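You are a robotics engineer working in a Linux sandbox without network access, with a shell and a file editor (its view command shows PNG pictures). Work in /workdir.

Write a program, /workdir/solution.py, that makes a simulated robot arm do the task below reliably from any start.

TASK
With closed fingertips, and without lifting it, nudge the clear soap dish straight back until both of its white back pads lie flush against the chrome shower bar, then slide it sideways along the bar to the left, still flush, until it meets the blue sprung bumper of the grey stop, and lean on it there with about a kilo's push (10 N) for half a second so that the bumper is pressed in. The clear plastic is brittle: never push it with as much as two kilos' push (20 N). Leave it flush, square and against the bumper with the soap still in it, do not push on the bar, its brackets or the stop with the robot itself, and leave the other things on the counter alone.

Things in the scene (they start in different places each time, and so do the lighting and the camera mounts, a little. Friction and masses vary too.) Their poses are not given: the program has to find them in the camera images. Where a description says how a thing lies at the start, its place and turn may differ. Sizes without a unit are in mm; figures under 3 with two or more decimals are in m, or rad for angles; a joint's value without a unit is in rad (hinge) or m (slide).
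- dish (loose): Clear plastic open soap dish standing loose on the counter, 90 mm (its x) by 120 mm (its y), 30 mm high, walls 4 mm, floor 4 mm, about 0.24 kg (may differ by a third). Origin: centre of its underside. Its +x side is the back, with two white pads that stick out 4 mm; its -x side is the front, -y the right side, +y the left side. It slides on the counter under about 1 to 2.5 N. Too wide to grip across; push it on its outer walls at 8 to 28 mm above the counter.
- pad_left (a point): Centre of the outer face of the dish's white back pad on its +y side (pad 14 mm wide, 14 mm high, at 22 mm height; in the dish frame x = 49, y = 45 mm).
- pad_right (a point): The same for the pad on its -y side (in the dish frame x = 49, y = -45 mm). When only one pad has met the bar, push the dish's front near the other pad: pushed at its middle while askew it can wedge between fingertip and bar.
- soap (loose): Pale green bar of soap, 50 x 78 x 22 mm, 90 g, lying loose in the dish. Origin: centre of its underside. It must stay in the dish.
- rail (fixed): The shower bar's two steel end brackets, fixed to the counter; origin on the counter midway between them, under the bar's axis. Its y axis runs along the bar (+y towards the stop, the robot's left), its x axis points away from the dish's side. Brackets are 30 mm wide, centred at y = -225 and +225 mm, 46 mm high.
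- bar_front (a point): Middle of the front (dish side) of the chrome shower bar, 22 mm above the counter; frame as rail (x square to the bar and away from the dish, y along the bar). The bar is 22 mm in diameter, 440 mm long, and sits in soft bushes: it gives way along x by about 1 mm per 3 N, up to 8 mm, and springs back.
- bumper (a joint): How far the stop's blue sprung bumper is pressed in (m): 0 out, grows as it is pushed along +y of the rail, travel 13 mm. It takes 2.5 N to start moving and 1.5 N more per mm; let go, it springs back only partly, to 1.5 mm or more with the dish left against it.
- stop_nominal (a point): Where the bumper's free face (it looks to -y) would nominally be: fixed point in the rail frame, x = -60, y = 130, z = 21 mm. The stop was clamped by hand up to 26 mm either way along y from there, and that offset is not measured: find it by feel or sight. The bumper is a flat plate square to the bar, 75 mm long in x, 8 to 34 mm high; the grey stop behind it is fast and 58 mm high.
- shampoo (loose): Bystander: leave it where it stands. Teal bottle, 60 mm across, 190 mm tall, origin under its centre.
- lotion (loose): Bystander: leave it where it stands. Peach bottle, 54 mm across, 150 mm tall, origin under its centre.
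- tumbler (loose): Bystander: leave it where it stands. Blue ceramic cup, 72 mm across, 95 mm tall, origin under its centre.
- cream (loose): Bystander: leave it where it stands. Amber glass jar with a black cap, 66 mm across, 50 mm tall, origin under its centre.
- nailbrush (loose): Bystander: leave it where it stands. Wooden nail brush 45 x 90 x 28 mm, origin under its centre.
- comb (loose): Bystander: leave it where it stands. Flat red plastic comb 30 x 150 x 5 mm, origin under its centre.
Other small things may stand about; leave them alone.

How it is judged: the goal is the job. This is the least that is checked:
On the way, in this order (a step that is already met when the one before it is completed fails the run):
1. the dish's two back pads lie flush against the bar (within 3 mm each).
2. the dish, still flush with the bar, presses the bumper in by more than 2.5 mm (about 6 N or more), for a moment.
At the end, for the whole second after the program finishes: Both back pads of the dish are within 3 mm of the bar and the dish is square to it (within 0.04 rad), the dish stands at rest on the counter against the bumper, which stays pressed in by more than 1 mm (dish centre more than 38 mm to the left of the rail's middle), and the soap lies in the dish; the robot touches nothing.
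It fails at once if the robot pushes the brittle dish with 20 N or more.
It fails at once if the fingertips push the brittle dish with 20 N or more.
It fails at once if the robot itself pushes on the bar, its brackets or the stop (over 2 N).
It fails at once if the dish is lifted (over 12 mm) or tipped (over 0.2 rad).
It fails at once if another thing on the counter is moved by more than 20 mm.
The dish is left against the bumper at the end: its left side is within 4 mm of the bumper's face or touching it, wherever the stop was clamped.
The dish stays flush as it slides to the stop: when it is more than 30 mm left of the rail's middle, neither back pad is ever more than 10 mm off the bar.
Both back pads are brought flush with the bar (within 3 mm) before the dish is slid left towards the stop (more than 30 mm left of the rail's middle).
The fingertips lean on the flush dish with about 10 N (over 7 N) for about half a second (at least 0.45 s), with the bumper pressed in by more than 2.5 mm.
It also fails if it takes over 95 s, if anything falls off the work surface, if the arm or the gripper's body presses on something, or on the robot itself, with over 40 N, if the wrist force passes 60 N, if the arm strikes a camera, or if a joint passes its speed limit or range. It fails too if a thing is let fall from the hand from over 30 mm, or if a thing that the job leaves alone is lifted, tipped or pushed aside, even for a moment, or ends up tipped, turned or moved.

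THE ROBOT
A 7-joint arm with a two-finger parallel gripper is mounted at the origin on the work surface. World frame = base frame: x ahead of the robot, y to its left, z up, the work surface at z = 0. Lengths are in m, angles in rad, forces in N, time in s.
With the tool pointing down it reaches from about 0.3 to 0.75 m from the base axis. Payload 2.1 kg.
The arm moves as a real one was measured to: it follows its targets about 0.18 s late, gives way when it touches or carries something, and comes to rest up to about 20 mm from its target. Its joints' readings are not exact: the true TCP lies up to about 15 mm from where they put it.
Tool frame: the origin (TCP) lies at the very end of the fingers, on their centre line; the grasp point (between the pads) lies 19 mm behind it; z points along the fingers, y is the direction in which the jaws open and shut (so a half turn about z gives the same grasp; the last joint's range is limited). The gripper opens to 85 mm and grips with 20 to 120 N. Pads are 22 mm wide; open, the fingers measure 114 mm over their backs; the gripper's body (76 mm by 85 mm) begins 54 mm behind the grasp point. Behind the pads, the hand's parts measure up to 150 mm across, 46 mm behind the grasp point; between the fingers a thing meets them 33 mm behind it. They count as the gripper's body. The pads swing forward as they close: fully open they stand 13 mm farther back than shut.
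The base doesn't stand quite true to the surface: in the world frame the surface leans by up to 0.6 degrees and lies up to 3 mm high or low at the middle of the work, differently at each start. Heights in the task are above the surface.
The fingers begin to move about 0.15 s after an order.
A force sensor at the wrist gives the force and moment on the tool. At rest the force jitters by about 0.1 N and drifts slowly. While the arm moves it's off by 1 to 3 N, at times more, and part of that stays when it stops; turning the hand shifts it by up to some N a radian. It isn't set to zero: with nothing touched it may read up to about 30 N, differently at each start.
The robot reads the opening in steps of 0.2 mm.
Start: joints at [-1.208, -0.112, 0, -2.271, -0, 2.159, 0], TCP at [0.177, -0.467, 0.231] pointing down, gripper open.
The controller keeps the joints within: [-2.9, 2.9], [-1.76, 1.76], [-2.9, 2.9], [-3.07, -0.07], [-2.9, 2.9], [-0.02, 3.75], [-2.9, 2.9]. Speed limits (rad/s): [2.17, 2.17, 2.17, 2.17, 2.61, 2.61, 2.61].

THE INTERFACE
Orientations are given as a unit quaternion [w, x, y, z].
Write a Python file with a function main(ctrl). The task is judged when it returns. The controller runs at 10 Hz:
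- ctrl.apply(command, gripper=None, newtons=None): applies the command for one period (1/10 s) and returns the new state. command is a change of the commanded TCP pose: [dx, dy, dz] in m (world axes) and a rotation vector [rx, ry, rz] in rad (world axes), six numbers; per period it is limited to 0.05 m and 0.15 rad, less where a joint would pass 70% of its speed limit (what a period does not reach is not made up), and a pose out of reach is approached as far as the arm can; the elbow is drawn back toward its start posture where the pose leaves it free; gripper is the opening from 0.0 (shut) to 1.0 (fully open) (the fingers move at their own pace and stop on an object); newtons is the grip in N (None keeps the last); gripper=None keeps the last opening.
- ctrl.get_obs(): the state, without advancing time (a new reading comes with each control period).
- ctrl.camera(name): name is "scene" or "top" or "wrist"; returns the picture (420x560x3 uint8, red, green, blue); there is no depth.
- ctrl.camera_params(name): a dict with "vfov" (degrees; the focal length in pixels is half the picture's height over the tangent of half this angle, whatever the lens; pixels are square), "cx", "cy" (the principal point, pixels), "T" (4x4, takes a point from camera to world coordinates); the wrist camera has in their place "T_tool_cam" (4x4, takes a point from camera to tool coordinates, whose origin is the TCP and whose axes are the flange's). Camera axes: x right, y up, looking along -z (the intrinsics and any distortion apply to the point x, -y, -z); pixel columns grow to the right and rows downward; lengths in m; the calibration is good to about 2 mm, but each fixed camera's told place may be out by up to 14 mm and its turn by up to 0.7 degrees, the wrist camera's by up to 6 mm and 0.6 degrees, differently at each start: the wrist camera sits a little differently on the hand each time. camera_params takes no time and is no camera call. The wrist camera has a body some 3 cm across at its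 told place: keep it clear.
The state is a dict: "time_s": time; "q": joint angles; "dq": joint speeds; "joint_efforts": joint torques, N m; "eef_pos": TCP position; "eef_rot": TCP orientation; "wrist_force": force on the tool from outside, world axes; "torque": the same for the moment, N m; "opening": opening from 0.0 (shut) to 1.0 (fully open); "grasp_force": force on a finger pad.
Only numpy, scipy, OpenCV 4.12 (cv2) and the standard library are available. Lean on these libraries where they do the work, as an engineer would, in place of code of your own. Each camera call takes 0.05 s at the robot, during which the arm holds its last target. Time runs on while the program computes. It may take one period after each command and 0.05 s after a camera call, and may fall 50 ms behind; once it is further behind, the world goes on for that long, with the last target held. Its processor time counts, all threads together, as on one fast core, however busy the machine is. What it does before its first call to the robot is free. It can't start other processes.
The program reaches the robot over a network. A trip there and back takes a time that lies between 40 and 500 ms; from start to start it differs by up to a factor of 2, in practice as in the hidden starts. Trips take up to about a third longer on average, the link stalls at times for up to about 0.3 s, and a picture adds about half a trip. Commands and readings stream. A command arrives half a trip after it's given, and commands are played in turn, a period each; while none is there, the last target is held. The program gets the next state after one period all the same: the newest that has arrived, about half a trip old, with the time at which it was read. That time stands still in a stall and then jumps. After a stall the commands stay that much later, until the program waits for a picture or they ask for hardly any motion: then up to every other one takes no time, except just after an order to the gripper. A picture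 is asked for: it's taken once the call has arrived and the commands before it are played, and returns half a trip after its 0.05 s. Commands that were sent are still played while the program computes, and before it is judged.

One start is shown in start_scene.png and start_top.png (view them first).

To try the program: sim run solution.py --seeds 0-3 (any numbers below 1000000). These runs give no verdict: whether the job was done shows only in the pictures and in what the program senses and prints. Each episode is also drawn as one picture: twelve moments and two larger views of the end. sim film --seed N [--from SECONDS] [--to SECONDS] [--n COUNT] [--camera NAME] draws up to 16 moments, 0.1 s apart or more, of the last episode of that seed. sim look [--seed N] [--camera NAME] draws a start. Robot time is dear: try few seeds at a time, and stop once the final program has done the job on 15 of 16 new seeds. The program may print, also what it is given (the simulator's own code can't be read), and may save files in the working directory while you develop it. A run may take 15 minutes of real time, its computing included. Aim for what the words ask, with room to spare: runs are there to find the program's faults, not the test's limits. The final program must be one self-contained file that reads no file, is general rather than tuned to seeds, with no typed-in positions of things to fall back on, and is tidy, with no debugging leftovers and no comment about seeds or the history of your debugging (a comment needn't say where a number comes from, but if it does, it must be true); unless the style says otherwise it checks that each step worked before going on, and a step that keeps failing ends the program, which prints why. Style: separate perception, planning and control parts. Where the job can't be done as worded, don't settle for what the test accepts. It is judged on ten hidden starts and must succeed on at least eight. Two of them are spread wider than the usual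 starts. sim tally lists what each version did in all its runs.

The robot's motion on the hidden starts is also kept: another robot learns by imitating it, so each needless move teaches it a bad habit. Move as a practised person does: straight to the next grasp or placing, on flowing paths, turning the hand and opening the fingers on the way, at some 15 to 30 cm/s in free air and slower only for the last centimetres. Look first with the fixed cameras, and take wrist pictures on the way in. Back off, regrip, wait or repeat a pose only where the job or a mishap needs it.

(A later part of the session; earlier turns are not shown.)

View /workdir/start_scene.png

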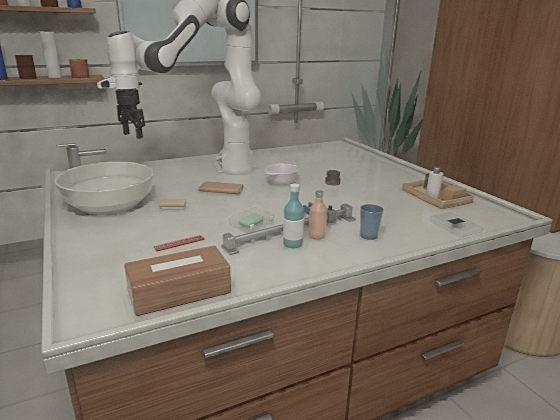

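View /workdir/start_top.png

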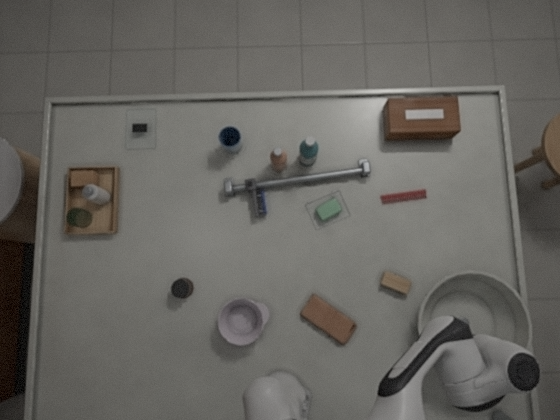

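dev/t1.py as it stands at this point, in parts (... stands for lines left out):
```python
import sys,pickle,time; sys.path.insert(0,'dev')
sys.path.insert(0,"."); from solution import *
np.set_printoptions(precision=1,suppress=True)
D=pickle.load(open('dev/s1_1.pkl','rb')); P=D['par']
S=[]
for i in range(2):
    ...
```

```bash
cd /workdir; cat > solution.py <<'E'
"""Nudge the soap dish flush against the shower bar, slide it to the stop and lean on the bumper.

The file has four parts: perception (pictures to poses), planning (poses to fingertip paths),
control (following paths and forces) and the task that strings them together.
All poses are in the world frame as the joint readings tell it. Units: m, rad, N, s.
"""
import itertools
from collections import deque
from dataclasses import dataclass

import cv2
import numpy as np
from scipy.optimize import least_squares
from scipy.spatial.transform import Rotation, Slerp

# Sizes of the things.
DISH_HALF_X, DISH_HALF_Y, DISH_HEIGHT, DISH_FLOOR = 0.045, 0.060, 0.030, 0.004
PAD_X, PAD_Y, PAD_HALF, PAD_TOP = 0.049, 0.045, 0.007, 0.029
SOAP_HALF, SOAP_ROUNDING = np.array([0.025, 0.039, 0.011]), 0.009
BAR_RADIUS, BAR_HEIGHT = 0.011, 0.022
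BUMPER_TOP = 0.034
FLUSH_X = -BAR_RADIUS - PAD_X       # the flush dish's centre, from the bar's axis

# Sizes of the hand, in the tool frame: the shut fingertips, and the open fingers as they show.
TIP_HALF_WIDTH, TIP_HALF_THICKNESS = 0.011, 0.0145
OPEN_HALF_WIDTH, OPEN_HALF_GAP, OPEN_SETBACK = 0.0098, 0.0425, 0.0155


class Failure(Exception):
    """A step did not work and cannot be put right."""


@dataclass
class Frame:
    """An upright frame standing on the counter."""
    origin: np.ndarray
    yaw: float

    @property
    def axes(self):
        return Rotation.from_euler("z", self.yaw).as_matrix()

    def to_world(self, points):
        return np.asarray(points) @ self.axes.T + self.origin

    def to_local(self, points):
        return (np.asarray(points) - self.origin) @ self.axes


def orientation_of(state):
    return Rotation.from_quat(state["eef_rot"], scalar_first=True)


def grid(*ranges):
    return np.array(list(itertools.product(*ranges)))


# --------------------------------------------------------------------------- perception

class View:
    """A picture, split into brightness and white-balanced colour, with its pinhole model."""

    def __init__(self, picture, params, pose):
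        rgb = cv2.GaussianBlur(picture.astype(np.float32), (0, 0), 0.8) + 4.0
        self.grey = rgb @ np.full(3, 1 / 3, np.float32)
        self.colour = rgb / self.grey[..., None]
        counter = self.grey[::6, ::6] > np.percentile(self.grey[::6, ::6], 60)
        self.colour /= np.median(self.colour[::6, ::6][counter], axis=0)
        self.focal = picture.shape[0] / 2 / np.tan(np.radians(params["vfov"]) / 2)
        self.centre = np.array([params["cx"], params["cy"]])
        self.axes = pose[:3, :3] * [1, -1, -1]
        self.position = pose[:3, 3].copy()

    def project(self, points):
        local = (points - self.position) @ self.axes
        return self.focal * local[..., :2] / local[..., 2:] + self.centre

    def on_plane(self, pixels, height):
        """Where the pixels' rays meet the level plane at this height."""
        flat = (np.asarray(pixels, float) - self.centre) / self.focal
        rays = np.concatenate([flat, np.ones_like(flat[..., :1])], axis=-1) @ self.axes.T
        return self.position + rays * (height - self.position[2]) / rays[..., 2:]

    def tint(self, channel):
        """By what share one of red, green and blue exceeds the other two."""
        others = np.maximum(self.colour[..., channel - 1], self.colour[..., channel - 2])
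        return self.colour[..., channel] - others

    def gripper_mask(self):
        """The black shape that reaches into a wrist picture from below."""
        dark = self.grey < 0.4 * np.median(self.grey)
        dark[:int(self.centre[1])] = False
        _, labels = cv2.connectedComponents(dark.astype(np.uint8))
        return labels == np.bincount(labels[-1], weights=dark[-1]).argmax()


def grow(mask, pixels):
    return cv2.dilate(mask.astype(np.uint8), np.ones((2 * pixels + 1,) * 2, np.uint8)) > 0


def pixels_of(mask):
    return np.argwhere(mask)[:, ::-1]


class EdgeMeter:
    """Measures how one channel of a view changes across straight edges given in 3D.

    Slopes beyond `typical` (per pixel) count for less and less, so that faint edges have a say.
    """

    def __init__(self, view, channel, typical, ignore=None):
        self.view = view
        slopes = [cv2.Sobel(channel, cv2.CV_32F, *order, scale=1 / (8 * typical)) for order in ((1, 0), (0, 1))]
        self.gradient = np.dstack(slopes)
        if ignore is not None:
            self.gradient[ignore] = 0

    def __call__(self, starts, ends, samples):
        """Each edge's strength: up to 1, and positive if its low side lies on its left."""
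        a, b = (self.view.project(p).astype(np.float32) for p in (starts, ends))
        along = b - a
        steps = (np.arange(samples, dtype=np.float32) + 0.5) / samples
        u, v = ((a[..., i, None] + steps * along[..., i, None]).reshape(len(a), -1) for i in (0, 1))
        gradient = cv2.remap(self.gradient, u, v, cv2.INTER_LINEAR).reshape(*a.shape[:-1], samples, 2)
        along /= np.linalg.norm(along, axis=-1, keepdims=True) + 1e-6
        slope = gradient[..., 1] * along[..., 0, None] - gradient[..., 0] * along[..., 1, None]
        return (slope / (1 + np.abs(slope))).mean(axis=-1)


def climb(score, start, steps, rounds=9):
    """Pattern search for the maximum of a score that rates many candidates at once."""
    pattern = grid(*[(-1, 0, 1) if step else (0,) for step in steps]) * steps
    for k in range(rounds):
        candidates = start + pattern * 0.75 ** k
        scores = score(candidates)
        start = candidates[scores.argmax()]
    return start, scores.max()


def placed(points, poses):
    """Model points (n, 3) put at each of the poses (m, 4: x, y, z, yaw), as (m, n, 3)."""
    turns = Rotation.from_rotvec(np.outer(poses[:, 3], [0, 0, 1])).as_matrix()
    return points @ turns.transpose(0, 2, 1) + poses[:, None, :3]


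def calibrate_wrist_camera(picture, params):
    """The camera's mount, shifted so that the open fingers appear where they really are."""
    mount = params["T_tool_cam"].copy()
    view = View(picture, params, mount)
    meter = EdgeMeter(view, view.grey / np.median(view.grey), 1.0)
    x, y, z = OPEN_HALF_WIDTH, OPEN_HALF_GAP, -OPEN_SETBACK
    outline = np.array([[x, y, z - 0.022], [x, y, z], [-x, y, z], [-x, y + 0.002, z]])
    mirrored = outline[::-1] * [1, -1, 1]
    starts, ends = np.vstack([outline[:-1], mirrored[:-1]]), np.vstack([outline[1:], mirrored[1:]])

    def score(shifts):
        return meter(starts - shifts[:, None], ends - shifts[:, None], 8).mean(axis=1)

    candidates = grid(*[np.arange(-0.009, 0.0091, 0.001)] * 3)
    shift, quality = climb(score, candidates[score(candidates).argmax()], [0.0005] * 3)
    if quality < 0.05:
        raise Failure("the wrist camera does not show the open fingers")
    mount[:3, 3] += shift
    return mount


def soap_mask(view):
    """The green patch within the arm's reach that is most like the soap in size and shape."""
    green = view.tint(1)
    _, labels, stats, _ = cv2.connectedComponentsWithStats((green > 0.05).astype(np.uint8))
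    best, least = None, 0.9
    for k in np.flatnonzero(stats[1:, cv2.CC_STAT_AREA] > 60) + 1:
        patch = view.on_plane(pixels_of(labels == k), 0.02)[:, :2]
        sides = np.sort(cv2.minAreaRect(patch.astype(np.float32))[1]) + 1e-4
        misfit = np.abs(np.log(sides / (2 * SOAP_HALF[:2]))).sum()
        if misfit < least and np.linalg.norm(patch.mean(axis=0)) < 0.8:
            best, least = labels == k, misfit
    if best is None:
        raise Failure("the soap is not in view")
    return grow(best, 2) & (green > 0.5 * np.median(green[best]))


def rough_soap(view, mask):
    """The soap's frame from its patch alone, taking the counter to be at z = 0."""
    patch = view.on_plane(pixels_of(mask), 0.02)[:, :2]
    short_axis = np.linalg.eigh(np.cov(patch.T))[1][:, 0]
    return Frame(np.append(patch.mean(axis=0), 0.0), np.arctan(short_axis[1] / short_axis[0]))


def fit_soap(view, mask, hidden):
    """The frame on the counter under the soap, from its outline. Its size gives the height."""
    border = np.ones_like(mask)
    border[2:-2, 2:-2] = False
    outline = pixels_of(grow(mask, 1) & grow(~mask, 1) & ~hidden & ~border)[::3]
    low, high = view.on_plane(outline, 0.0), view.on_plane(outline, 1.0)
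    levels = np.linspace(-1, 1, 12) * SOAP_HALF[2]
    middle = DISH_FLOOR + SOAP_HALF[2]

    def misses(pose):
        """In mm, how far each outline pixel's ray passes from the rounded box."""
        rays = low[:, None] + (high - low)[:, None] * (pose[2] + middle + levels)[:, None]
        beyond = np.abs(Frame(pose[:3] + [0, 0, middle], pose[3]).to_local(rays)) - SOAP_HALF + SOAP_ROUNDING
        distance = np.linalg.norm(np.maximum(beyond, 0), axis=2) + np.minimum(beyond.max(axis=2), 0)
        return 1000 * (distance.min(axis=1) - SOAP_ROUNDING)

    guess = rough_soap(view, mask)
    pose = least_squares(misses, [*guess.origin, guess.yaw], loss="soft_l1", x_scale=[1, 1, 1, 20], ftol=1e-4).x
    return Frame(pose[:3], pose[3])


def dish_edges(eye):
    """The dish's edges as seen from `eye` (dish frame): starts, ends and weights.

    Each wall's outer face shows as a dark band, from either side; the pads' tops are bright.
    """
    edges = []

    def add_face(corners, weights):
        corners = np.array(corners, float)
        facing = np.cross(corners[1] - corners[0], corners[2] - corners[1]) @ (eye - corners[0])
        edges.extend(zip(corners, np.roll(corners, -1, axis=0), np.sign(facing) * np.array(weights)))

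    signs = np.array([[1, -1], [1, 1], [-1, 1], [-1, -1]])
    outline = signs * [DISH_HALF_X, DISH_HALF_Y]
    for a, b, weight in zip(outline, np.roll(outline, -1, axis=0), (0.4, 1.0, 1.0, 1.0)):
        add_face([[*a, 0], [*b, 0], [*b, DISH_HEIGHT], [*a, DISH_HEIGHT]], [weight, 0.1, weight, 0.1])
    for y in (-PAD_Y, PAD_Y):
        top = signs * [(PAD_X - DISH_HALF_X) / 2, PAD_HALF] + [(PAD_X + DISH_HALF_X) / 2, y]
        add_face([[*corner, PAD_TOP] for corner in top], [-0.6, -0.2, -0.3, -0.2])
    return [np.array(column) for column in zip(*edges)]


def dish_score(meter, pose):
    """A function that rates poses near this one by how well the dish's edges fit the picture."""
    starts, ends, weights = dish_edges(Frame(pose[:3], pose[3]).to_local(meter.view.position))
    return lambda poses: meter(placed(starts, poses), placed(ends, poses), 24) @ weights


def refine_dish(meter, pose):
    return climb(dish_score(meter, pose), pose, [0.0008, 0.0008, 0, 0.01])


def search_dish(meter, soap):
    """The best of the poses (x, y, z, yaw) in which the dish could stand around the soap."""
    offsets = np.arange(-0.018, 0.0181, 0.001)
    guesses = []
    for yaw in soap.yaw + np.arange(-0.36, 0.361, 0.03):
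        pose = np.append(soap.origin, yaw)
        for axis in Frame(soap.origin, yaw).axes.T[:2]:
            candidates = pose + np.outer(offsets, np.append(axis, 0))
            scores = dish_score(meter, pose)(candidates)
            pose = candidates[scores.argmax()]
        guesses.append((scores.max(), pose))
    guesses.sort(key=lambda guess: -guess[0])
    return max((refine_dish(meter, pose) for _, pose in guesses[:4]), key=lambda fit: fit[1])


def fit_bar(meter, near, distances, yaws, span):
    """A frame under the bar's axis, abreast of the point `near`, with y along the bar.

    The bar is sought at the given distances from that point and with the given yaws, by its
    outline over the stretch `span` of y. Its near side counts for less: the dish blurs it.
    """
    def score(candidates):
        distance, yaw = candidates.T
        away = np.stack([np.cos(yaw), np.sin(yaw), 0 * yaw], axis=1)
        along = np.cross([0, 0, 1], away)
        axis = near + [0, 0, BAR_HEIGHT] + distance[:, None] * away
        flank = np.cross(along, meter.view.position - axis)
        flank *= BAR_RADIUS / np.linalg.norm(flank, axis=1, keepdims=True)
        right, left = (axis + y * along for y in span)
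        starts, ends = np.stack([right + flank, left - flank], 1), np.stack([left + flank, right - flank], 1)
        return meter(starts, ends, 60) @ [0.7, 0.3]

    candidates = grid(distances, yaws)
    steps = [distances[1] - distances[0], yaws[1] - yaws[0]]
    (distance, yaw), quality = climb(score, candidates[score(candidates).argmax()], steps)
    return Frame(Frame(near, yaw).to_world([distance, 0, 0]), yaw), quality


def find_bumper(view, rail):
    """The y of the bumper's free face in the rail frame, or None if it is not in view."""
    blue = rail.to_local(view.on_plane(pixels_of(view.tint(2) > 0.15), rail.origin[2] + BUMPER_TOP))
    blue = blue[(np.abs(blue[:, 0] - FLUSH_X) < 0.035) & (blue[:, 1] > 0) & (blue[:, 1] < 0.4)]
    return np.percentile(blue[:, 1], 10) if len(blue) >= 10 else None


def find_clutter(view, soap):
    """Points on whatever is coloured or black, other than the soap."""
    coloured = np.ptp(view.colour, axis=2) > 0.15
    black = view.grey < 0.4 * np.percentile(view.grey, 70)
    points = view.on_plane(pixels_of(coloured | black), 0.02)
    return points[(np.abs(soap.to_local(points)[:, :2]) > SOAP_HALF[:2] + 0.012).any(axis=1)]


@dataclass
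class Scene:
    """What is known of the things. The rail frame stands under the bar, abreast of the dish."""
    rail: Frame
    dish: Frame
    bumper_y: float
    clutter: np.ndarray

    @property
    def dish_place(self):
        return self.rail.to_local(self.dish.origin)

    @property
    def skew(self):
        return self.dish.yaw - self.rail.yaw

    @property
    def pad_gaps(self):
        pads = self.dish.to_world([[PAD_X, PAD_Y, 0], [PAD_X, -PAD_Y, 0]])
        return -BAR_RADIUS - self.rail.to_local(pads)[:, 0]

    @property
    def bumper_gap(self):
        return self.bumper_y - self.dish_place[1] - DISH_HALF_Y

    def __str__(self):
        left, right = 1000 * self.pad_gaps
        return (f"pads {left:.1f} and {right:.1f} mm from the bar, skew {self.skew:.3f} rad, "
                f"{1000 * self.bumper_gap:.1f} mm to the bumper")


class Eyes:
    """Finds the things from above, then follows them with the wrist camera.

    The clear dish shows only faintly, so the soap that rides in it tells where to look for it.
    """

    def __init__(self, ctrl):
        self.ctrl = ctrl
        self.params = ctrl.camera_params("wrist")
        self.mount = calibrate_wrist_camera(ctrl.camera("wrist"), self.params)
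        self.dish_in_soap = None

    def survey(self):
        """A rough scene from the top camera, with the soap standing in for the dish."""
        params = self.ctrl.camera_params("top")
        view = View(self.ctrl.camera("top"), params, params["T"])
        soap = rough_soap(view, soap_mask(view))
        brightness = EdgeMeter(view, np.log(view.grey), 0.1)
        rail, quality = fit_bar(brightness, soap.origin, np.arange(0.04, 0.24, 0.004),
                                np.arange(-0.8, 0.8, 0.025), (-0.09, 0.16))
        bumper_y = find_bumper(view, rail)
        print("DBG survey", soap.origin, rail.yaw, quality, bumper_y)
        if quality < 0.15 or bumper_y is None:
            raise Failure("the top camera does not show the bar and its bumper")
        return Scene(rail, soap, bumper_y, find_clutter(view, soap))

    def look(self, scene):
        """The scene brought up to date with a wrist picture."""
        picture = self.ctrl.camera("wrist")
        state = self.ctrl.get_obs()
        hand = np.eye(4)
        hand[:3, :3], hand[:3, 3] = orientation_of(state).as_matrix(), state["eef_pos"]
        view = View(picture, self.params, hand @ self.mount)
        mask, hidden = soap_mask(view), grow(view.gripper_mask(), 4)
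        soap = fit_soap(view, mask, hidden)

        # On the first look, all that the top camera saw is shifted to agree with the wrist camera.
        shift = soap.origin - scene.dish.origin if self.dish_in_soap is None else np.zeros(3)
        old_rail = Frame(scene.rail.origin + shift, scene.rail.yaw)
        dish = self.find_dish(view, soap, hidden | grow(mask, 4))
        x, y, _ = old_rail.to_local(dish.origin)

        # Chrome is bluer than the counter, which its shadow and its reflection are not.
        redness = EdgeMeter(view, view.colour[..., 0] - view.colour[..., 2], 0.02, hidden)
        rail, quality = fit_bar(redness, dish.origin, np.arange(-0.03, 0.0301, 0.001) - x,
                                old_rail.yaw + np.arange(-0.08, 0.081, 0.008),
                                (scene.bumper_y - y - 0.30, scene.bumper_y - y - 0.005))
        print("DBG bar %.3f q %.2f" % (rail.yaw, quality))
        if quality < 0.04:
            raise Failure("the wrist camera does not show the bar")
        bumper_y = find_bumper(view, rail) if scene.bumper_y - y < DISH_HALF_Y + 0.03 else None
        if bumper_y is None:
            bumper_y = rail.to_local(old_rail.to_world([FLUSH_X, scene.bumper_y, 0]))[1]
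        return Scene(rail, dish, bumper_y, scene.clutter + shift)

    def find_dish(self, view, soap, ignore):
        meter = EdgeMeter(view, np.log(view.grey), 0.03, ignore)
        if self.dish_in_soap is None:
            pose, quality = search_dish(meter, soap)
        else:
            expected = np.append(soap.to_world(self.dish_in_soap.origin), soap.yaw + self.dish_in_soap.yaw)
            pose, quality = refine_dish(meter, expected)
        self.dish_in_soap = Frame(soap.to_local(pose[:3]), pose[3] - soap.yaw)
        print("DBG dish", (self.dish_in_soap.origin[:2] * 1000).round(1), "%.3f q %.2f z %.1f" % (self.dish_in_soap.yaw, quality, pose[2] * 1000), (Frame(pose[:3], pose[3]).to_local(view.position) * 1000).round())
        if quality < 0.3:
            raise Failure("the wrist camera does not show the dish")
        return Frame(pose[:3], pose[3])


# --------------------------------------------------------------------------- planning

PERIOD = 0.1
PUSH_HEIGHT, HOP_HEIGHT, LOOK_HEIGHT = 0.017, 0.065, 0.16
STANDOFF = 0.014                    # between fingertip and wall on the way down and up
OVERTRAVEL = 0.06                   # a push's path runs on past its end, since the arm gives way
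TILT = 0.09                         # the fingertip leads the hand, so that it alone meets the wall
FAST, BRISK, LANDING, SLIDE, NUDGE, CREEP = 0.28, 0.18, 0.09, 0.07, 0.045, 0.03
FRONT_REACH = DISH_HALF_X + TIP_HALF_THICKNESS
SIDE_REACH = DISH_HALF_Y + TIP_HALF_WIDTH


@dataclass
class Path:
    """Fingertip positions, one per period, and the hand's orientation, reached after `turn` periods."""
    points: np.ndarray
    orientation: Rotation
    turn: int


@dataclass
class Push:
    """A path that ends in contact, and how to bear on there."""
    path: Path
    heading: np.ndarray             # the direction of the push
    hug: np.ndarray                 # the side to which the fingertip drags the dish, or zero
    aim: float                      # the force to aim for
    enough: float                   # the push is done once this force ...
    duration: float                 # ... has been felt for so long


def make_path(start, rail, legs, orientation, rounding=0.5, turn=None):
    """A path along legs (end point in the rail frame, speed), smoothed over `rounding` seconds."""
    corners = np.vstack([start, rail.to_world([end for end, _ in legs])])
    lengths = np.linalg.norm(np.diff(corners, axis=0), axis=1)
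    times = np.append(0, np.cumsum(lengths / [speed for _, speed in legs]))
    window = np.hanning(round(rounding / PERIOD) + 2)[1:-1]
    ticks = np.arange(1 - len(window), np.ceil(times[-1] / PERIOD) + len(window)) * PERIOD
    points = [np.convolve(np.interp(ticks, times, axis), window / window.sum(), "valid") for axis in corners.T]
    return Path(np.column_stack(points), orientation, turn or len(points[0]) - 1)


def hand_orientation(rail, sideways):
    """Fingers down with the jaws across the bar, which puts the camera on the stop's side."""
    down = Rotation.from_matrix([[0, -1, 0], [-1, 0, 0], [0, 0, -1]])
    tilt = Rotation.from_rotvec([TILT if sideways else 0, -TILT, 0])
    return Rotation.from_euler("z", rail.yaw) * tilt * down


def plan_approach(start, scene):
    """Across at the start's height, then down to where the camera sees the dish's walls aslant."""
    above = scene.dish_place + [-0.085 - 0.05 * max(scene.skew, 0), 0.015, LOOK_HEIGHT]
    here = scene.rail.to_local(start)
    halfway = np.append((here[:2] + above[:2]) / 2, here[2])
    return make_path(start, scene.rail, [(halfway, FAST), (above, FAST)], hand_orientation(scene.rail, False), 0.9)


def plan_nudge(start, scene):
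    """Down in front of the dish and straight back, on the side of the pad that lags.

    The less room the dish has to turn square on its way, the nearer to that pad it is pushed.
    """
    travel = max(FLUSH_X - scene.dish_place[0], 0.005)
    offset = np.clip(0.0045 * abs(scene.skew) / travel - 0.007, 0.0, 0.035) * np.sign(scene.skew)
    wall_x, y, _ = scene.rail.to_local(scene.dish.to_world([-DISH_HALF_X, offset, 0]))
    x = wall_x - TIP_HALF_THICKNESS - TIP_HALF_WIDTH * abs(scene.skew) - STANDOFF
    end_x = max(FLUSH_X - FRONT_REACH, x)
    legs = [([x, y, HOP_HEIGHT - 0.01], BRISK),
            ([x, y, PUSH_HEIGHT], LANDING),
            ([end_x, y, PUSH_HEIGHT], NUDGE),
            ([end_x + OVERTRAVEL, y, PUSH_HEIGHT], CREEP)]
    path = make_path(start, scene.rail, legs, hand_orientation(scene.rail, False), turn=8)
    return Push(path, scene.rail.axes[:, 0], np.zeros(3), aim=7.0, enough=5.5, duration=0.1)


def side_landing(scene):
    """Where to come down beside the flush dish's right wall, clear of the things on the counter."""
    clutter = scene.rail.to_local(scene.clutter)[:, :2]
    clutter = clutter[clutter[:, 0] < -0.045]
    spots = grid(FLUSH_X - np.array([0.026, 0.019, 0.012]),
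                 scene.dish_place[1] - SIDE_REACH - np.array([STANDOFF, 0.010, 0.007]))
    beyond = np.abs(clutter - spots[:, None]) - [TIP_HALF_THICKNESS, TIP_HALF_WIDTH]
    room = np.linalg.norm(np.maximum(beyond, 0), axis=2).min(axis=1, initial=0.010)
    return spots[room.argmax()], room.max()


def plan_hop(start, scene):
    """From in front of the dish, up and over its corner to above its right side."""
    x, y, _ = scene.rail.to_local(start)
    landing, _ = side_landing(scene)
    legs = [([x, y, HOP_HEIGHT - 0.01], BRISK), ([*landing, HOP_HEIGHT], BRISK)]
    return make_path(start, scene.rail, legs, hand_orientation(scene.rail, True))


def plan_slide(start, scene):
    """Down beside the dish and along the bar into the bumper, edging towards the bar.

    Pushed in front of its middle, the dish keeps its left pad on the bar; the fingertip's drag
    keeps the right one there.
    """
    (x, y), room = side_landing(scene)
    if room == 0:
        raise Failure("there is no room for the fingertips beside the dish")
    end_y = max(scene.bumper_y - DISH_HALF_Y - SIDE_REACH, y + STANDOFF)
    end_x = min(x + 0.05 * (end_y - y), FLUSH_X - 0.012)
    legs = [([x, y, HOP_HEIGHT - 0.01], BRISK),
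            ([x, y, PUSH_HEIGHT], LANDING),
            ([x, y + STANDOFF, PUSH_HEIGHT], NUDGE),
            ([end_x, end_y, PUSH_HEIGHT], SLIDE),
            ([end_x, end_y + OVERTRAVEL, PUSH_HEIGHT], CREEP)]
    path = make_path(start, scene.rail, legs, hand_orientation(scene.rail, True), turn=4)
    return Push(path, scene.rail.axes[:, 1], scene.rail.axes[:, 0], aim=10.5, enough=9.0, duration=0.4)


def plan_withdrawal(start, scene):
    """Up from beside the dish to where the wrist camera sees dish, bar and bumper."""
    x, y, _ = scene.rail.to_local(start)
    legs = [([x, y, HOP_HEIGHT], BRISK), ([x, y + 0.025, LOOK_HEIGHT - 0.04], BRISK)]
    return make_path(start, scene.rail, legs, hand_orientation(scene.rail, True))


# --------------------------------------------------------------------------- control

TRIM_RATE = 2.0                     # m/s per m that the fingertip is off its path
YIELD_RATE = 0.003                  # m/s per N of force error across a push
PRESS_RATE = 0.006                  # m/s per N of force error along a push
RELEASE_SPEED = 0.09
HUG_FORCE, DOWN_FORCE = 1.8, 0.5    # aimed for across a push
FIRM_FORCE, BUMP_FORCE, ABORT_FORCE = 4.5, 5.0, 15.0
UP = np.array([0.0, 0.0, 1.0])

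# The arm's links (offset along x, offset along z, twist in quarter turns), friction and stiffness.
LINKS = [(0, 0.333, 0), (0, 0, -1), (0, 0.316, 1), (0.0825, 0, 1), (-0.0825, 0.384, -1), (0, 0, 1), (0.088, 0, 1)]
JOINT_FRICTION = np.array([0.2, 0.65, 0.15, 0.65, 0.7, 0.5, 0.35])
JOINT_STIFFNESS = np.diag([40.0, 30.0, 50.0, 25.0, 35.0, 25.0, 10.0])
TOOL_STIFFNESS = np.diag([120.0] * 3 + [5.4] * 3)


def jacobian(joints, tip):
    place, axes, columns = np.zeros(3), np.eye(3), []
    for (along_x, along_z, twist), angle in zip(LINKS, joints):
        place = place + along_x * axes[:, 0]
        axes = axes @ Rotation.from_euler("XZ", [twist * np.pi / 2, angle]).as_matrix()
        place = place + along_z * axes[:, 2]
        columns.append(np.append(np.cross(axes[:, 2], tip - place), axes[:, 2]))
    return np.column_stack(columns)


def across(vector, direction):
    return vector - (vector @ direction) * direction


class FrictionLead:
    """By how much the command must lead the fingertip to overcome the friction in the joints."""

    def __init__(self):
        self.sliding = np.zeros(7)
        self.offset = np.zeros(3)

    def update(self, state, motion):
        jac = jacobian(state["q"], state["eef_pos"])
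        step = np.linalg.pinv(jac) @ motion
        self.sliding += (np.sign(step) - self.sliding) * (1 - np.exp(-np.abs(step) / 0.004))
        stiffness = JOINT_STIFFNESS + jac.T @ TOOL_STIFFNESS @ jac
        self.offset = jac[:3] @ np.linalg.solve(stiffness, JOINT_FRICTION * self.sliding)


class Arm:
    """Moves the fingertip along paths.

    The command is a reference point on the path, plus a lead for the joints' friction, plus a trim
    for what is left. Only the miss across the path is trimmed, so the link's delay does no harm.
    """

    def __init__(self, ctrl):
        self.ctrl = ctrl
        self.state = ctrl.get_obs()
        self.reference, self.target = self.tip.copy(), self.tip.copy()
        self.orientation = orientation_of(self.state)
        self.lead, self.trim = FrictionLead(), np.zeros(3)
        self.fresh, self.speed = True, 0.0
        self.unloaded = deque([self.state["wrist_force"]], maxlen=9)

    @property
    def tip(self):
        return self.state["eef_pos"]

    @property
    def force(self):
        """The force with which the fingertips push."""
        return np.median(self.unloaded, axis=0) - self.state["wrist_force"]

    def command(self, reference, orientation, pressing=False):
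        """One period, with the fingers shut. While pressing the joints stand, and so does the lead."""
        turn = (orientation * self.orientation.inv()).as_rotvec()
        if not pressing:
            self.lead.update(self.state, np.append(reference + self.trim + self.lead.offset - self.target, turn))
        target = reference + self.trim + self.lead.offset
        state = self.ctrl.apply(np.append(target - self.target, turn), gripper=0.0)
        elapsed = state["time_s"] - self.state["time_s"]
        self.fresh = elapsed > 0
        if self.fresh:
            self.speed = np.linalg.norm(state["eef_pos"] - self.tip) / elapsed
        self.state, self.reference, self.target, self.orientation = state, reference, target, orientation

    def miss(self, points):
        """From the fingertip to the nearest part of this stretch of path, square to it."""
        steps = np.diff(points, axis=0)
        lengths = np.linalg.norm(steps, axis=1) + 1e-9
        shares = ((self.tip - points[:-1]) * steps).sum(axis=1) / lengths ** 2
        misses = points[:-1] + shares.clip(0, 1)[:, None] * steps - self.tip
        nearest = np.linalg.norm(misses, axis=1).argmin()
        return across(misses[nearest], steps[nearest] / lengths[nearest])

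    def adjust_trim(self, rate):
        if self.fresh:
            self.trim = np.clip(self.trim + rate * PERIOD, -0.02, 0.02)

    def turning(self, path):
        """The hand's orientation as a function of the progress along the path."""
        slerp = Slerp([0, 1], Rotation.concatenate([self.orientation, path.orientation]))
        return lambda phase: slerp(0.5 - 0.5 * np.cos(np.pi * min(phase / path.turn, 1)))

    def move(self, path):
        """Follow a path through free air and come to rest at its end."""
        orientation_at = self.turning(path)
        for k in range(1, len(path.points)):
            if np.linalg.norm(self.force) > 2 * BUMP_FORCE:
                self.command(self.tip, self.orientation)
                raise Failure("the hand met something in free air")
            self.adjust_trim(TRIM_RATE * self.miss(path.points[:k + 1]))
            self.command(path.points[k], orientation_at(k))
        for _ in range(20):
            if self.speed < 0.02 and np.linalg.norm(self.tip - self.reference) < 0.025:
                self.unloaded = deque([self.state["wrist_force"]], maxlen=9)
                return
            self.command(self.reference, self.orientation)
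        raise Failure("the arm did not get where it was sent")

    def push(self, push):
        """Come down, push until the force has been held, and let go. Returns the force held.

        Returns None if the fingertips came down on something, pushed too hard or met nothing.
        """
        points, heading, orientation_at = push.path.points, push.heading, self.turning(push.path)
        wanted = push.aim * heading + HUG_FORCE * push.hug - DOWN_FORCE * UP
        phase, gained, landed, since, held = 0.0, 0.0, False, None, None
        for _ in range(len(points) + 50):
            force, now, k = self.force, self.state["time_s"], int(phase)
            landed = landed or self.tip[2] < points[-1, 2] + 0.005
            bumped = not landed and -force[2] > BUMP_FORCE
            if bumped or np.linalg.norm(force) > ABORT_FORCE or k >= len(points) - 1:
                break
            since = (since or now) if force @ heading > push.enough else None
            if since and now - since >= push.duration:
                held = force @ heading
                break

            pressing = landed and force @ heading > FIRM_FORCE
            if landed:
                self.adjust_trim(YIELD_RATE * across(wanted - force, heading))
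            elif self.fresh:
                self.unloaded.append(self.state["wrist_force"])
            if not pressing:
                # Ground gained on the hugged side is mostly kept: going back would drag the dish off.
                miss = self.miss(points[:k + 2])
                gained = np.clip(-0.7 * miss @ push.hug, gained, 0.009) if landed else 0.0
                self.adjust_trim(TRIM_RATE * (miss + gained * push.hug))
                phase += 1
            elif self.fresh:
                advance = PRESS_RATE * PERIOD * (wanted - force) @ heading
                phase += np.clip(advance / np.linalg.norm(points[k + 1] - points[k]), -1, 1)
            reference = np.array([np.interp(phase, np.arange(len(points)), axis) for axis in points.T])
            self.command(reference, orientation_at(phase), pressing)
        self.let_go(heading if landed else -UP)
        return held

    def let_go(self, heading):
        """Back straight off. The fingertips grip the plastic, and would tip the dish if they rose on it."""
        contact = self.tip
        self.reference = self.reference + (self.trim @ heading) * heading
        self.trim = across(self.trim, heading)
        for _ in range(30):
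            loaded = self.force @ heading > 2.5
            if not loaded and (contact - self.tip) @ heading > 0.005:
                return
            step = np.clip((self.reference - contact) @ heading + STANDOFF, 0.002, RELEASE_SPEED * PERIOD)
            self.command(self.reference - step * heading, self.orientation, loaded)
        raise Failure("the fingertips did not come free")


# --------------------------------------------------------------------------- task

MOST_PUSHES = 6
PAD_TOLERANCE, SKEW_TOLERANCE, BUMPER_TOLERANCE = 0.0028, 0.035, 0.003


def is_flush(scene):
    return scene.pad_gaps.max() < PAD_TOLERANCE and abs(scene.skew) < SKEW_TOLERANCE


def describe(held):
    return "broken off" if held is None else f"held at {held:.1f} N"


def do_job(ctrl):
    """Push, look, and choose the next push by what is seen. Normally that is one nudge and one slide."""
    eyes = Eyes(ctrl)
    scene = eyes.survey()
    arm = Arm(ctrl)
    arm.move(plan_approach(arm.reference, scene))
    scene = eyes.look(scene)
    print(f"Found: {scene}")
    for _ in range(MOST_PUSHES):
        if not is_flush(scene):
            held = arm.push(plan_nudge(arm.reference, scene))
            arm.move(plan_hop(arm.reference, scene))
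            scene = eyes.look(scene)
            print(f"Nudge {describe(held)}: {scene}")
        else:
            held = arm.push(plan_slide(arm.reference, scene))
            arm.move(plan_withdrawal(arm.reference, scene))
            scene = eyes.look(scene)
            print(f"Lean {describe(held)}: {scene}")
            if held is not None and is_flush(scene) and scene.bumper_gap < BUMPER_TOLERANCE:
                return
    raise Failure(f"{MOST_PUSHES} pushes did not leave the dish flush and against the bumper")


def main(ctrl):
    try:
        do_job(ctrl)
        print("Done: the dish is flush with the bar and against the bumper.")
    except Failure as failure:
        print(f"Stopped: {failure}.")
E
python3 dev/replay.py 21 5 1 0
cat > dev/t1.py <<'E'
import sys,pickle,time; sys.path.insert(0,'.')
from solution import *
np.set_printoptions(precision=3,suppress=True)
D=pickle.load(open('dev/s1_1.pkl','rb')); P=D['par']
class C:
    def camera_params(s,n): return P[n]
    def camera(s,n): return cv2.imread(f'dev/looks/{n[0]}{i if n=="top" else i%20}.png')[...,::-1].copy()
for i in range(int(sys.argv[1])):
    e=Eyes(C()); sc=e.survey(); print('   ',i,((e.mount-P['wrist']['T_tool_cam'])[:3,3]*1000).round(1),sc.dish_place[0].round(3),side_landing(sc))
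E
python3 dev/t1.py 30 | paste - -
```

View /workdir/m.png

```text
DBG survey [ 0.5776 -0.0925  0.    ] -0.17319755554199168 0.6019184827804565 0.23394829325306948
seed 21 touch 0.01055374419622809
DBG dish [-2.2  5.8] -0.146 q 3.82 z 11.1 [-41. 111. 279.]
DBG bar -0.161 q 0.18
    pads 45.8 and 20.4 mm from the bar, skew 0.287 rad, 169.4 mm to the bumper z 11.1 t 0.25
DBG dish [-1.9  4.7] -0.151 q 4.58 z 9.2 [-28. -10. 209.]
DBG bar -0.135 q 0.07
    pads -1.8 and -0.6 mm from the bar, skew -0.013 rad, 182.6 mm to the bumper z 9.2 t 0.09
DBG dish [-2.   4.1] -0.133 q 3.58 z 9.5 [-50.   9. 288.]
DBG bar -0.148 q 0.17
    pads -1.1 and -2.1 mm from the bar, skew 0.011 rad, 1.4 mm to the bumper z 9.5 t 0.06
DBG survey [0.4961 0.0116 0.    ] -0.09143066406249942 0.575642204284668 0.1946014486222861
seed 5 touch 0.0077652446837485
DBG dish [-8.3 -2.4] 0.013 q 3.38 z 6.1 [-99.  57. 289.]
DBG bar -0.083 q 0.27
    pads 37.6 and 61.7 mm from the bar, skew -0.270 rad, 134.2 mm to the bumper z 6.1 t 0.20
DBG dish [-8.4 -3.5] 0.018 q 3.02 z 3.7 [-33. -33. 214.]
DBG bar -0.095 q 0.09
    pads 1.4 and -0.8 mm from the bar, skew 0.024 rad, 128.8 mm to the bumper z 3.7 t 0.09
DBG dish [-8.  -3.7] 0.020 q 3.53 z 8.5 [-47.   1. 280.]
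DBG bar -0.086 q 0.17
    pads -1.0 and -2.0 mm from the bar, skew 0.011 rad, 0.3 mm to the bumper z 8.5 t 0.08
DBG survey [0.4663 0.0736 0.    ] 0.18208427429199303 0.5146957874298095 0.16804512071123318
seed 1 touch 0.008085012444807946
DBG dish [ 7.6 -2.5] 0.051 q 3.80 z 6.6 [-92. 117. 286.]
DBG bar 0.210 q 0.28
    pads 47.1 and 45.7 mm from the bar, skew 0.016 rad, 108.9 mm to the bumper z 6.6 t 0.20
DBG dish [ 8.4 -4.5] 0.052 q 3.51 z 4.2 [-27. -12. 211.]
DBG bar 0.213 q 0.10
    pads -1.0 and 0.3 mm from the bar, skew -0.014 rad, 116.8 mm to the bumper z 4.2 t 0.08
DBG dish [ 8.4 -4.5] 0.057 q 3.57 z 5.0 [-47.   7. 275.]
DBG bar 0.208 q 0.15
    pads -1.6 and -1.0 mm from the bar, skew -0.007 rad, 1.5 mm to the bumper z 5.0 t 0.08
DBG survey [ 0.5109 -0.1226  0.    ] -0.19020576477050727 0.4350607484579086 0.21471346171302808
seed 0 touch 0.01037794265841805
DBG dish [-7.4 -3.8] -0.110 q 4.40 z 8.1 [-78.  95. 281.]
DBG bar -0.178 q 0.26
    pads 34.2 and 31.5 mm from the bar, skew 0.030 rad, 159.0 mm to the bumper z 8.1 t 0.23
DBG dish [-7.2 -5.2] -0.110 q 3.36 z 6.5 [-34. -10. 201.]
DBG bar -0.179 q 0.08
    pads -0.5 and -0.9 mm from the bar, skew 0.004 rad, 161.1 mm to the bumper z 6.5 t 0.09
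DBG dish [-6.7 -5.3] -0.102 q 3.25 z 9.1 [-47.   7. 259.]
DBG bar -0.193 q 0.21
    pads 0.5 and -0.2 mm from the bar, skew 0.007 rad, 1.4 mm to the bumper z 9.1 t 0.08
DBG survey [ 0.511 -0.123  0.   ] -0.19171752929687452 0.43515979945659633 0.21500294602986594	    0 [-3.4  2.1  0.3] -0.102 (array([-0.086, -0.085]), np.float64(0.01))
DBG survey [0.481 0.045 0.   ] 0.19023437500000084 0.508501386642456 0.16616686565336763	    1 [-2.7 -3.8 -0.6] -0.125 (array([-0.086, -0.085]), np.float64(0.01))
DBG survey [ 0.565 -0.174  0.   ] -0.1969100952148433 0.5356447637081145 0.2417826943051905	    2 [-4.8  1.  -2.3] -0.095 (array([-0.086, -0.085]), np.float64(0.01))
DBG survey [ 0.609 -0.189  0.   ] 0.0005477905273444162 0.5796077370643615 0.195442946894004	    3 [0.2 0.4 1. ] -0.098 (array([-0.086, -0.085]), np.float64(0.01))
DBG survey [ 0.502 -0.14   0.   ] -0.20064888000488232 0.48198313713073726 0.18246187484904036	    4 [ 0.7  0.3 -6.2] -0.089 (array([-0.086, -0.085]), np.float64(0.01))
DBG survey [0.511 0.008 0.   ] -0.08578529357910097 0.5779814422130585 0.1949889327759378	    5 [ 3.9  1.6 -4.3] -0.101 (array([-0.086, -0.085]), np.float64(0.01))
DBG survey [ 0.465 -0.039  0.   ] -0.07611236572265566 0.49436173141002654 0.23010395727054594	    6 [-0.4  2.   2.5] -0.088 (array([-0.086, -0.085]), np.float64(0.01))
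DBG survey [ 0.573 -0.053  0.   ] -0.1577880859374995 0.6171713560819626 0.24747399427286992	    7 [-0.3 -1.4  0. ] -0.081 (array([-0.086, -0.085]), np.float64(0.01))
DBG survey [ 0.511 -0.051  0.   ] 0.061743164062500716 0.45366187691688536 0.24313194737752597	    8 [-1.7 -1.9 -0. ] -0.123 (array([-0.086, -0.085]), np.float64(0.01))
DBG survey [ 0.492 -0.089  0.   ] 0.12236328125000077 0.5466233432292938 0.18929126985835726	    9 [-0.5  2.6 -0.2] -0.095 (array([-0.086, -0.085]), np.float64(0.01))
DBG survey [ 0.553 -0.11   0.   ] -0.1856018066406245 0.5539568543434142 0.18940791091640885	    10 [-3.8 -3.5 -4. ] -0.12 (array([-0.086, -0.085]), np.float64(0.01))
DBG survey [ 0.402 -0.221  0.   ] -0.18752441406249948 0.5027433723211289 0.23127234417070336	    11 [-4.9  1.9 -3.2] -0.103 (array([-0.086, -0.085]), np.float64(0.01))
DBG survey [ 0.573 -0.01   0.   ] -0.15197753906249944 0.4496577590703964 0.19433749380014026	    12 [ 1.7 -0.2  2.2] -0.089 (array([-0.086, -0.085]), np.float64(0.01))
DBG survey [ 0.483 -0.023  0.   ] -0.09916572570800725 0.4959286779165268 0.18023551165255883	    13 [-0.4  3.2  0.8] -0.085 (array([-0.086, -0.085]), np.float64(0.01))
DBG survey [ 0.615 -0.157  0.   ] 0.10944824218750075 0.6664546608924865 0.19380606832400538	    14 [-2.9  1.6 -0.5] -0.089 (array([-0.086, -0.085]), np.float64(0.01))
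DBG survey [ 0.509 -0.148  0.   ] -0.20342979431152297 0.5916806876659393 0.19052262809502957	    15 [ 0.7 -5.2  2. ] -0.092 (array([-0.086, -0.085]), np.float64(0.01))
DBG survey [ 0.458 -0.153  0.   ] -0.05617065429687438 0.5088854551315307 0.18876060251443993	    16 [-3.3 -0.9  1.5] -0.114 (array([-0.086, -0.085]), np.float64(0.01))
DBG survey [ 0.421 -0.214  0.   ] -0.08844032287597599 0.5120008379220963 0.21000195425347465	    17 [ 3.4 -0.9  1.9] -0.117 (array([-0.086, -0.085]), np.float64(0.01))
DBG survey [ 0.519 -0.013  0.   ] -0.21069221496581983 0.5043294429779053 0.22221606522682777	    18 [-3.6  1.   2.5] -0.09 (array([-0.086, -0.085]), np.float64(0.01))
DBG survey [0.432 0.086 0.   ] -0.19184150695800728 0.499010157585144 0.1693215556660785	    19 [-1.8 -2.8 -1.6] -0.091 (array([-0.086, -0.085]), np.float64(0.01))
DBG survey [ 0.437 -0.148  0.   ] -0.013256835937499347 0.4976432055234909 0.2401302662482479	    20 [-3.4  2.1  0.3] -0.099 (array([-0.086, -0.085]), np.float64(0.01))
DBG survey [ 0.559 -0.096  0.   ] -0.16874999999999948 0.6025540173053742 0.23226432035476563	    21 [-2.7 -3.8 -0.6] -0.075 (array([-0.086, -0.085]), np.float64(0.01))
DBG survey [ 0.486 -0.089  0.   ] 0.052811813354492906 0.5943184554576874 0.17720810331315737	    22 [-4.8  1.  -2.3] -0.076 (array([-0.086, -0.085]), np.float64(0.01))
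DBG survey [ 0.551 -0.024  0.   ] -0.18986167907714793 0.6391940474510193 0.24463252563999527	    23 [0.2 0.4 1. ] -0.082 (array([-0.086, -0.085]), np.float64(0.01))
DBG survey [ 0.608 -0.102  0.   ] -0.03774528503417905 0.4908572226762771 0.1770713789088927	    24 [ 0.7  0.3 -6.2] -0.083 (array([-0.086, -0.085]), np.float64(0.01))
DBG survey [ 0.548 -0.204  0.   ] -0.035937499999999366 0.6002690136432648 0.1394932542369312	    25 [ 3.9  1.6 -4.3] -0.101 (array([-0.086, -0.085]), np.float64(0.01))
DBG survey [ 0.497 -0.195  0.   ] 0.05148315429687571 0.4512108877301216 0.21545414782957478	    26 [-0.4  2.   2.5] -0.091 (array([-0.086, -0.085]), np.float64(0.01))
DBG survey [ 0.488 -0.266  0.   ] -0.11191596984863227 0.5979467719793319 0.2793275297694381	    27 [-0.3 -1.4  0. ] -0.077 (array([-0.086, -0.081]), np.float64(0.01))
DBG survey [0.459 0.067 0.   ] -0.20743980407714793 0.546929657459259 0.15461095679702655	    28 [-1.7 -1.9 -0. ] -0.088 (array([-0.086, -0.085]), np.float64(0.01))
DBG survey [ 0.59  -0.108  0.   ] -0.0908916473388666 0.5510660588741302 0.19796535829446638	    29 [-0.5  2.6 -0.2] -0.105 (array([-0.086, -0.085]), np.float64(0.01))
```

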